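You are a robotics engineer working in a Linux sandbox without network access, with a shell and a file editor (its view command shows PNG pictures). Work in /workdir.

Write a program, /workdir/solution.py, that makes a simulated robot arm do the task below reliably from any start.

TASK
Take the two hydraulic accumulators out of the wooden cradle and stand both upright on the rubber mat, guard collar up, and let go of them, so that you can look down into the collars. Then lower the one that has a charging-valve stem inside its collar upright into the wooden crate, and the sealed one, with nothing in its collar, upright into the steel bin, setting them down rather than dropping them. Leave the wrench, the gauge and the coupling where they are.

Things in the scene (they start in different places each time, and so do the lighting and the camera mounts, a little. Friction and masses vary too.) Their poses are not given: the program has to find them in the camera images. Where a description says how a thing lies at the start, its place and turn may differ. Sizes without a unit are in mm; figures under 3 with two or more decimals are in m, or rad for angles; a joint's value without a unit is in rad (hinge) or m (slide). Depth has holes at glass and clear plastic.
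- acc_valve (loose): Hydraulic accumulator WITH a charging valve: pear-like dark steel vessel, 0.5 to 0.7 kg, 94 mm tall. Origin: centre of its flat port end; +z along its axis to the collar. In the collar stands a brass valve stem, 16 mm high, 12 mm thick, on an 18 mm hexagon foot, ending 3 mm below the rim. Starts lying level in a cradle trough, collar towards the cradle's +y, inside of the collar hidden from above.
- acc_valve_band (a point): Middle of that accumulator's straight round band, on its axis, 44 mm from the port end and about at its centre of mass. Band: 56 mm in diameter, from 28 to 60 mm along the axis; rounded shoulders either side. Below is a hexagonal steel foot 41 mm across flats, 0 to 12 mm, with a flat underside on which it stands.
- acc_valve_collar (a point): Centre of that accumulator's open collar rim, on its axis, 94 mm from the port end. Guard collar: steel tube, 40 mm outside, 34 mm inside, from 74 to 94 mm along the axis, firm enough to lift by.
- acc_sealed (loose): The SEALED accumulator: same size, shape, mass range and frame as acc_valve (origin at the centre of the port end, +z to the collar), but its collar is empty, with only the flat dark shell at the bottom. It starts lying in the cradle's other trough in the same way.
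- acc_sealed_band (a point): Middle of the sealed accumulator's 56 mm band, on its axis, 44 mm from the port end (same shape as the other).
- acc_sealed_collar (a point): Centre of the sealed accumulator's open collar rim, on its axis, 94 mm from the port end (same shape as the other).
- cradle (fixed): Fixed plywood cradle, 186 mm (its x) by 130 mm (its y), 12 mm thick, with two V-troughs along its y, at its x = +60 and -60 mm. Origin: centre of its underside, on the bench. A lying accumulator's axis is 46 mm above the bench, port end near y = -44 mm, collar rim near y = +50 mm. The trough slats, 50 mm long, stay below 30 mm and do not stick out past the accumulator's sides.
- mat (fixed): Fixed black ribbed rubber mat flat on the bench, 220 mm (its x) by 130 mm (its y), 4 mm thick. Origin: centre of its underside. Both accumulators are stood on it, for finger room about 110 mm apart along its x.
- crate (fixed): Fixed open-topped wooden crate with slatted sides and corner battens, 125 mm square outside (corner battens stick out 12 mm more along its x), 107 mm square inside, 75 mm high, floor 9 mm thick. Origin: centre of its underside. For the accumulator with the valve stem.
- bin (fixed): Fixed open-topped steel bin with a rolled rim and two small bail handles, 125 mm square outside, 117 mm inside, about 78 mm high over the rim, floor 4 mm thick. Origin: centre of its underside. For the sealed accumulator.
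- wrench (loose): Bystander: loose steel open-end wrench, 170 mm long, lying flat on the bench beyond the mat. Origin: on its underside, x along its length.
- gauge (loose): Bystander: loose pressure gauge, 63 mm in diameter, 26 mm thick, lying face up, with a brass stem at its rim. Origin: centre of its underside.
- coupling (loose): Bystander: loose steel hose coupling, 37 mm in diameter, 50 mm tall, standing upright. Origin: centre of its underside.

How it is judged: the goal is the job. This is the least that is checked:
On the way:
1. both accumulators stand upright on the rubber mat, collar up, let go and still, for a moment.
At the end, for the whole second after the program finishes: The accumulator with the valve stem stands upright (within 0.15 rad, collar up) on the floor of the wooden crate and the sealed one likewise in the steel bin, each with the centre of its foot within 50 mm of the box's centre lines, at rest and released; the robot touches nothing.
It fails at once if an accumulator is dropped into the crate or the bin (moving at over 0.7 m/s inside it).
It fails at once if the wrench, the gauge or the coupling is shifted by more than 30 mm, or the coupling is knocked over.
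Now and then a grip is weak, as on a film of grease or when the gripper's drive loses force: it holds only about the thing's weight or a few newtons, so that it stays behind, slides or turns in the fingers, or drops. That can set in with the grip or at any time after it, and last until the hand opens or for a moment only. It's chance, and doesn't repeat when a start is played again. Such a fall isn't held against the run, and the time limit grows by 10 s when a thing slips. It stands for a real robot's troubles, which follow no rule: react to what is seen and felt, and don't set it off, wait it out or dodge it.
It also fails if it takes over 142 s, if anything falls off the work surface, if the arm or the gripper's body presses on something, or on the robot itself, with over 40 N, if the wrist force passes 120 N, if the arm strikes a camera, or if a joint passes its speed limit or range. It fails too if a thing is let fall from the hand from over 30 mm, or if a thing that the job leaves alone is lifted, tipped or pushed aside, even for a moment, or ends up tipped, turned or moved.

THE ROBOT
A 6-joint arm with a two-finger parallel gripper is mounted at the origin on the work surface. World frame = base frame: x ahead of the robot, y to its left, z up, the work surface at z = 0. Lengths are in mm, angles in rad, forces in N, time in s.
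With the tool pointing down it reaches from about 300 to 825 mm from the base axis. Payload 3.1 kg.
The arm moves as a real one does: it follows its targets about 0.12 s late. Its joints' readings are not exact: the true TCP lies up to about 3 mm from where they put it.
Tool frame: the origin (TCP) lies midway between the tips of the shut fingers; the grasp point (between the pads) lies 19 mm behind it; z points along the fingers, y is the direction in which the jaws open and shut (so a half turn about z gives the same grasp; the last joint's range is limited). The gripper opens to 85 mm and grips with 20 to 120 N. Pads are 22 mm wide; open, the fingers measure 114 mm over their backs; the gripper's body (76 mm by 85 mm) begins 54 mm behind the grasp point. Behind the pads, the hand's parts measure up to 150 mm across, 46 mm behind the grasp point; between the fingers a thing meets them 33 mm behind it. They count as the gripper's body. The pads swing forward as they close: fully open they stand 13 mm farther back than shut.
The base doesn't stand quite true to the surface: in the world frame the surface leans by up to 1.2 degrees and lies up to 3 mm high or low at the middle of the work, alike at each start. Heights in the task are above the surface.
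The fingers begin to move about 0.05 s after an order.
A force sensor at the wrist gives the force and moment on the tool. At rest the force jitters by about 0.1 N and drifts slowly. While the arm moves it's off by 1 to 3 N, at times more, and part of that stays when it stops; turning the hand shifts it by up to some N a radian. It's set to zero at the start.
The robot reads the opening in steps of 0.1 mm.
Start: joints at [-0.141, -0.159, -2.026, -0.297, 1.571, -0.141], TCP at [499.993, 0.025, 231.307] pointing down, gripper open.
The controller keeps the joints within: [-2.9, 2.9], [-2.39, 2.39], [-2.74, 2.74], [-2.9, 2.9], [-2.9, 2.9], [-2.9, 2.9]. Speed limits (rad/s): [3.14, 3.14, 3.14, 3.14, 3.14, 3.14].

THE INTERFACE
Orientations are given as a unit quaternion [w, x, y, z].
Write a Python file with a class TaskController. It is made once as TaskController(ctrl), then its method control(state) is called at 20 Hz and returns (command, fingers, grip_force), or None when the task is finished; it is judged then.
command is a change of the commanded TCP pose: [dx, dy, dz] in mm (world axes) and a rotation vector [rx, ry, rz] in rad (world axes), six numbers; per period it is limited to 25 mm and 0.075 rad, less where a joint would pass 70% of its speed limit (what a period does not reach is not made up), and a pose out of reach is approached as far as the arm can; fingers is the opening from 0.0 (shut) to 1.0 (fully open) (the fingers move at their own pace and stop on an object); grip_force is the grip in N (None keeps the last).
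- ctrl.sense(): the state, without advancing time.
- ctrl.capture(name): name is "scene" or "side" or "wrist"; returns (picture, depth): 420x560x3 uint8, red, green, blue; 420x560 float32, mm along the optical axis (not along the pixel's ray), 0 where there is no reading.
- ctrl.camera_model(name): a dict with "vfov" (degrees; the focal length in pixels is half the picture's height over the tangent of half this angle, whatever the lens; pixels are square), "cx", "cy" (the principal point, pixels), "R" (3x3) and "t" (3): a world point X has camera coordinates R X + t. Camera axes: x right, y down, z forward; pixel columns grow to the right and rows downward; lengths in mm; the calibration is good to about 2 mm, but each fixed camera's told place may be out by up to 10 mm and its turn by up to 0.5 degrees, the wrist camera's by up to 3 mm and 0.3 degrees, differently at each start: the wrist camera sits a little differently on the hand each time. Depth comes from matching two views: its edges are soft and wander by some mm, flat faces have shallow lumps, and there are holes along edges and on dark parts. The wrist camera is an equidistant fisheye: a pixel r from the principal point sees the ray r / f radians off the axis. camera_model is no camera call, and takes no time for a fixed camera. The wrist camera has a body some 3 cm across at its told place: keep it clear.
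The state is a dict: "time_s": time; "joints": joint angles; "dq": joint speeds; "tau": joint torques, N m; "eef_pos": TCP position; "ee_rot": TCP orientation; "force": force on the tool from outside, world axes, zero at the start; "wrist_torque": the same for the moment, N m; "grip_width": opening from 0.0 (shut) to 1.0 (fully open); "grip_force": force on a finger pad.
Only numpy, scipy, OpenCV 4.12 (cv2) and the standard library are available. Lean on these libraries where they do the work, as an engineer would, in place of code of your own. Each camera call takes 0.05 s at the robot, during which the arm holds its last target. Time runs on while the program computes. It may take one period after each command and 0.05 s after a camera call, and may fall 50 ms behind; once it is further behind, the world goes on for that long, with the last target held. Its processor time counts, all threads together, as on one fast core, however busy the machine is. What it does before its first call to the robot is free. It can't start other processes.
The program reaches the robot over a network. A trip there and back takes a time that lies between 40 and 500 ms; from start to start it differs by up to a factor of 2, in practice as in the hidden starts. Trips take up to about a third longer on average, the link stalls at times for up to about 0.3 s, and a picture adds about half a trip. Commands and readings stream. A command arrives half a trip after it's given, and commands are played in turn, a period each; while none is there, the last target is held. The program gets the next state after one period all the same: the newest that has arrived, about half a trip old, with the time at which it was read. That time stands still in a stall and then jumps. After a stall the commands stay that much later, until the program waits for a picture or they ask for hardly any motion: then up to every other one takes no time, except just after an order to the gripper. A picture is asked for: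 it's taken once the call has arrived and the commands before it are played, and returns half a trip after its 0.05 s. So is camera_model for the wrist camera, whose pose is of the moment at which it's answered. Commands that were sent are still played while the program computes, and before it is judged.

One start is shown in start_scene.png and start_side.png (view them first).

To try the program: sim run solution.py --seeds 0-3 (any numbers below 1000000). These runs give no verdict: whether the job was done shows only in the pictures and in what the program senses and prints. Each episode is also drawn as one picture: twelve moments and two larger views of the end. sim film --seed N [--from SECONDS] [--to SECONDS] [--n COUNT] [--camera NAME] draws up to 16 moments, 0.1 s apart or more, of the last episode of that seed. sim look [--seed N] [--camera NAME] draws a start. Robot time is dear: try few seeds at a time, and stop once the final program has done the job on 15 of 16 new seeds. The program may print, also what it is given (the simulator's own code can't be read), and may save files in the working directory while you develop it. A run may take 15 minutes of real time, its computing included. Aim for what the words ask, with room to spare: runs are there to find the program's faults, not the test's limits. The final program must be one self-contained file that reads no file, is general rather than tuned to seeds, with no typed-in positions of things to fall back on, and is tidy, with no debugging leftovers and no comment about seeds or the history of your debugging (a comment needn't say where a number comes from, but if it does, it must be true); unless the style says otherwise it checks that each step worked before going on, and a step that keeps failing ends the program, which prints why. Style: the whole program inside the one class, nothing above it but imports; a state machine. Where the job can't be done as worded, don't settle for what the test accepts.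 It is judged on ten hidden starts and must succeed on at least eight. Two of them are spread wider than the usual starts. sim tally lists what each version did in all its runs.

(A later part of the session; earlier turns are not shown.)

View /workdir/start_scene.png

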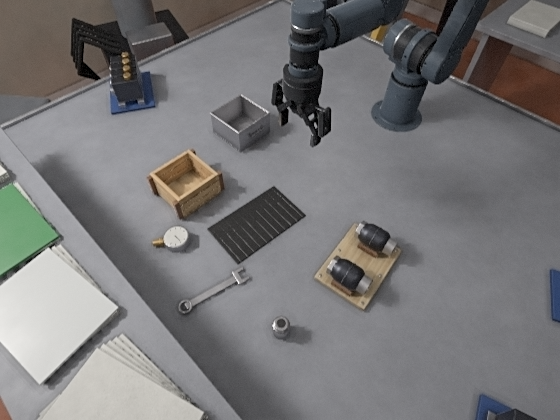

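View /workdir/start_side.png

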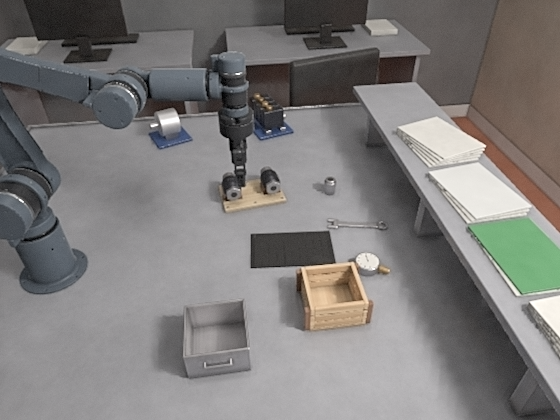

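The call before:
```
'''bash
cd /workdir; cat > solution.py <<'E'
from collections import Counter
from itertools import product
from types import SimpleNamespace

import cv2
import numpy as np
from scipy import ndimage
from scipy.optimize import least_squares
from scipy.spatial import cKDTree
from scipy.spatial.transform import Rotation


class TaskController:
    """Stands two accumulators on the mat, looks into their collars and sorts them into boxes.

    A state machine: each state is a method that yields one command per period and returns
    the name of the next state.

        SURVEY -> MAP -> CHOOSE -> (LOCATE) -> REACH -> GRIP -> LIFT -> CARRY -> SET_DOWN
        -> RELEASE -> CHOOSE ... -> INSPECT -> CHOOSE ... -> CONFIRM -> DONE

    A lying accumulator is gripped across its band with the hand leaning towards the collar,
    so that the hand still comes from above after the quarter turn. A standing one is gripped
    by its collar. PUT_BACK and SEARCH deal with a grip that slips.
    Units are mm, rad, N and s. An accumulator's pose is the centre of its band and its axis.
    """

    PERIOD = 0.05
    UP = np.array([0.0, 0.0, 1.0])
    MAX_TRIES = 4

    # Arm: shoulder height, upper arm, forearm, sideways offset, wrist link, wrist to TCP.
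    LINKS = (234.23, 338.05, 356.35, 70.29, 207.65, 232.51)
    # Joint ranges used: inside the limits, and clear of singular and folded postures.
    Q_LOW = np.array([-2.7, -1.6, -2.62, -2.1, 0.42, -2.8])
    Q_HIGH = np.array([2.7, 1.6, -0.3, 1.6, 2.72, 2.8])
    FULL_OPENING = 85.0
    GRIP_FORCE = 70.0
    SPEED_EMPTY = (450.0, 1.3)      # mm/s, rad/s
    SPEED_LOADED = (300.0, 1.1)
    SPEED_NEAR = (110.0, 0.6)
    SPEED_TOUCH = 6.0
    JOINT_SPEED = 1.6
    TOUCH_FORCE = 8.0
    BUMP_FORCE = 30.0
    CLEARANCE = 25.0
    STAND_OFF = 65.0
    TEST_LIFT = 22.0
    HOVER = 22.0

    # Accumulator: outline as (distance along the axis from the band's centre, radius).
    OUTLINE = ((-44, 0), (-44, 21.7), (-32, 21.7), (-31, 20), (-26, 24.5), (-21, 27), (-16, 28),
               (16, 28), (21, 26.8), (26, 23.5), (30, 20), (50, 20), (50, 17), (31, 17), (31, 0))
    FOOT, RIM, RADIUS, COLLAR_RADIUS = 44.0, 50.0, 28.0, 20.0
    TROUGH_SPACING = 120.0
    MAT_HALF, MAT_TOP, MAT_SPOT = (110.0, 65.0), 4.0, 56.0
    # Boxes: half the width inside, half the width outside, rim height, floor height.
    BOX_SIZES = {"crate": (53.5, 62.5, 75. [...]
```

View /workdir/m.png

```text
2.7133850721838826e-13 2.711720008697488e-13
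0.79359951
MAP
namespace(score=0.7511677742004395, xy=array([530.,  26.]), yaw=np.float64(-0.0698131700797732))
{'bin': namespace(score=0.8934838175773621, xy=array([ 442., -250.]), yaw=np.float64(0.15707963267948966), brown=np.float32(-0.011904762), inner=58.5, outer=62.5, rim=78.0, floor=4.0), 'crate': namespace(score=0.9578208923339844, xy=array([ 670., -230.]), yaw=np.float64(0.0), brown=np.float32(0.2264151), inner=53.5, outer=62.5, rim=75.0, floor=9.0)}
[namespace(centre=array([570.285, 367.883,  51.116]), top=np.float64(74.55752035651871), area=np.float64(4256.0), axis=None, box=None), namespace(centre=array([456.138, 325.522,  49.158]), top=np.float64(73.18107838008427), area=np.float64(4592.0), axis=None, box=None)]
11609
[array([0., 0.]), array([4., 4.])]
namespace(pos=array([573.633, 358.711,  39.479]), rot=array([[-0.263,  0.939,  0.22 ],
       [ 0.72 ,  0.343, -0.604],
       [-0.643,  0.   , -0.766]]), start=array([559.307, 397.959,  89.272]), width=56.0, opening=85.0, cost=np.float64(0.0)) 0.012319559000000035
namespace(pos=array([594.679,  -9.044,  21.056]), rot=array([[ 0.667,  0.5  , -0.553],
       [ 0.383, -0.866, -0.321],
       [-0.639,  0.002, -0.769]]), axis=array([0.866, 0.5  , 0.005]), height=32.0, opening=85.0, cost=4) (array([[-0.007,  0.765, -1.263,  0.164,  1.24 , -0.423]]), array([ True])) 0.09915159900000003
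44 0.009953772999999888
```

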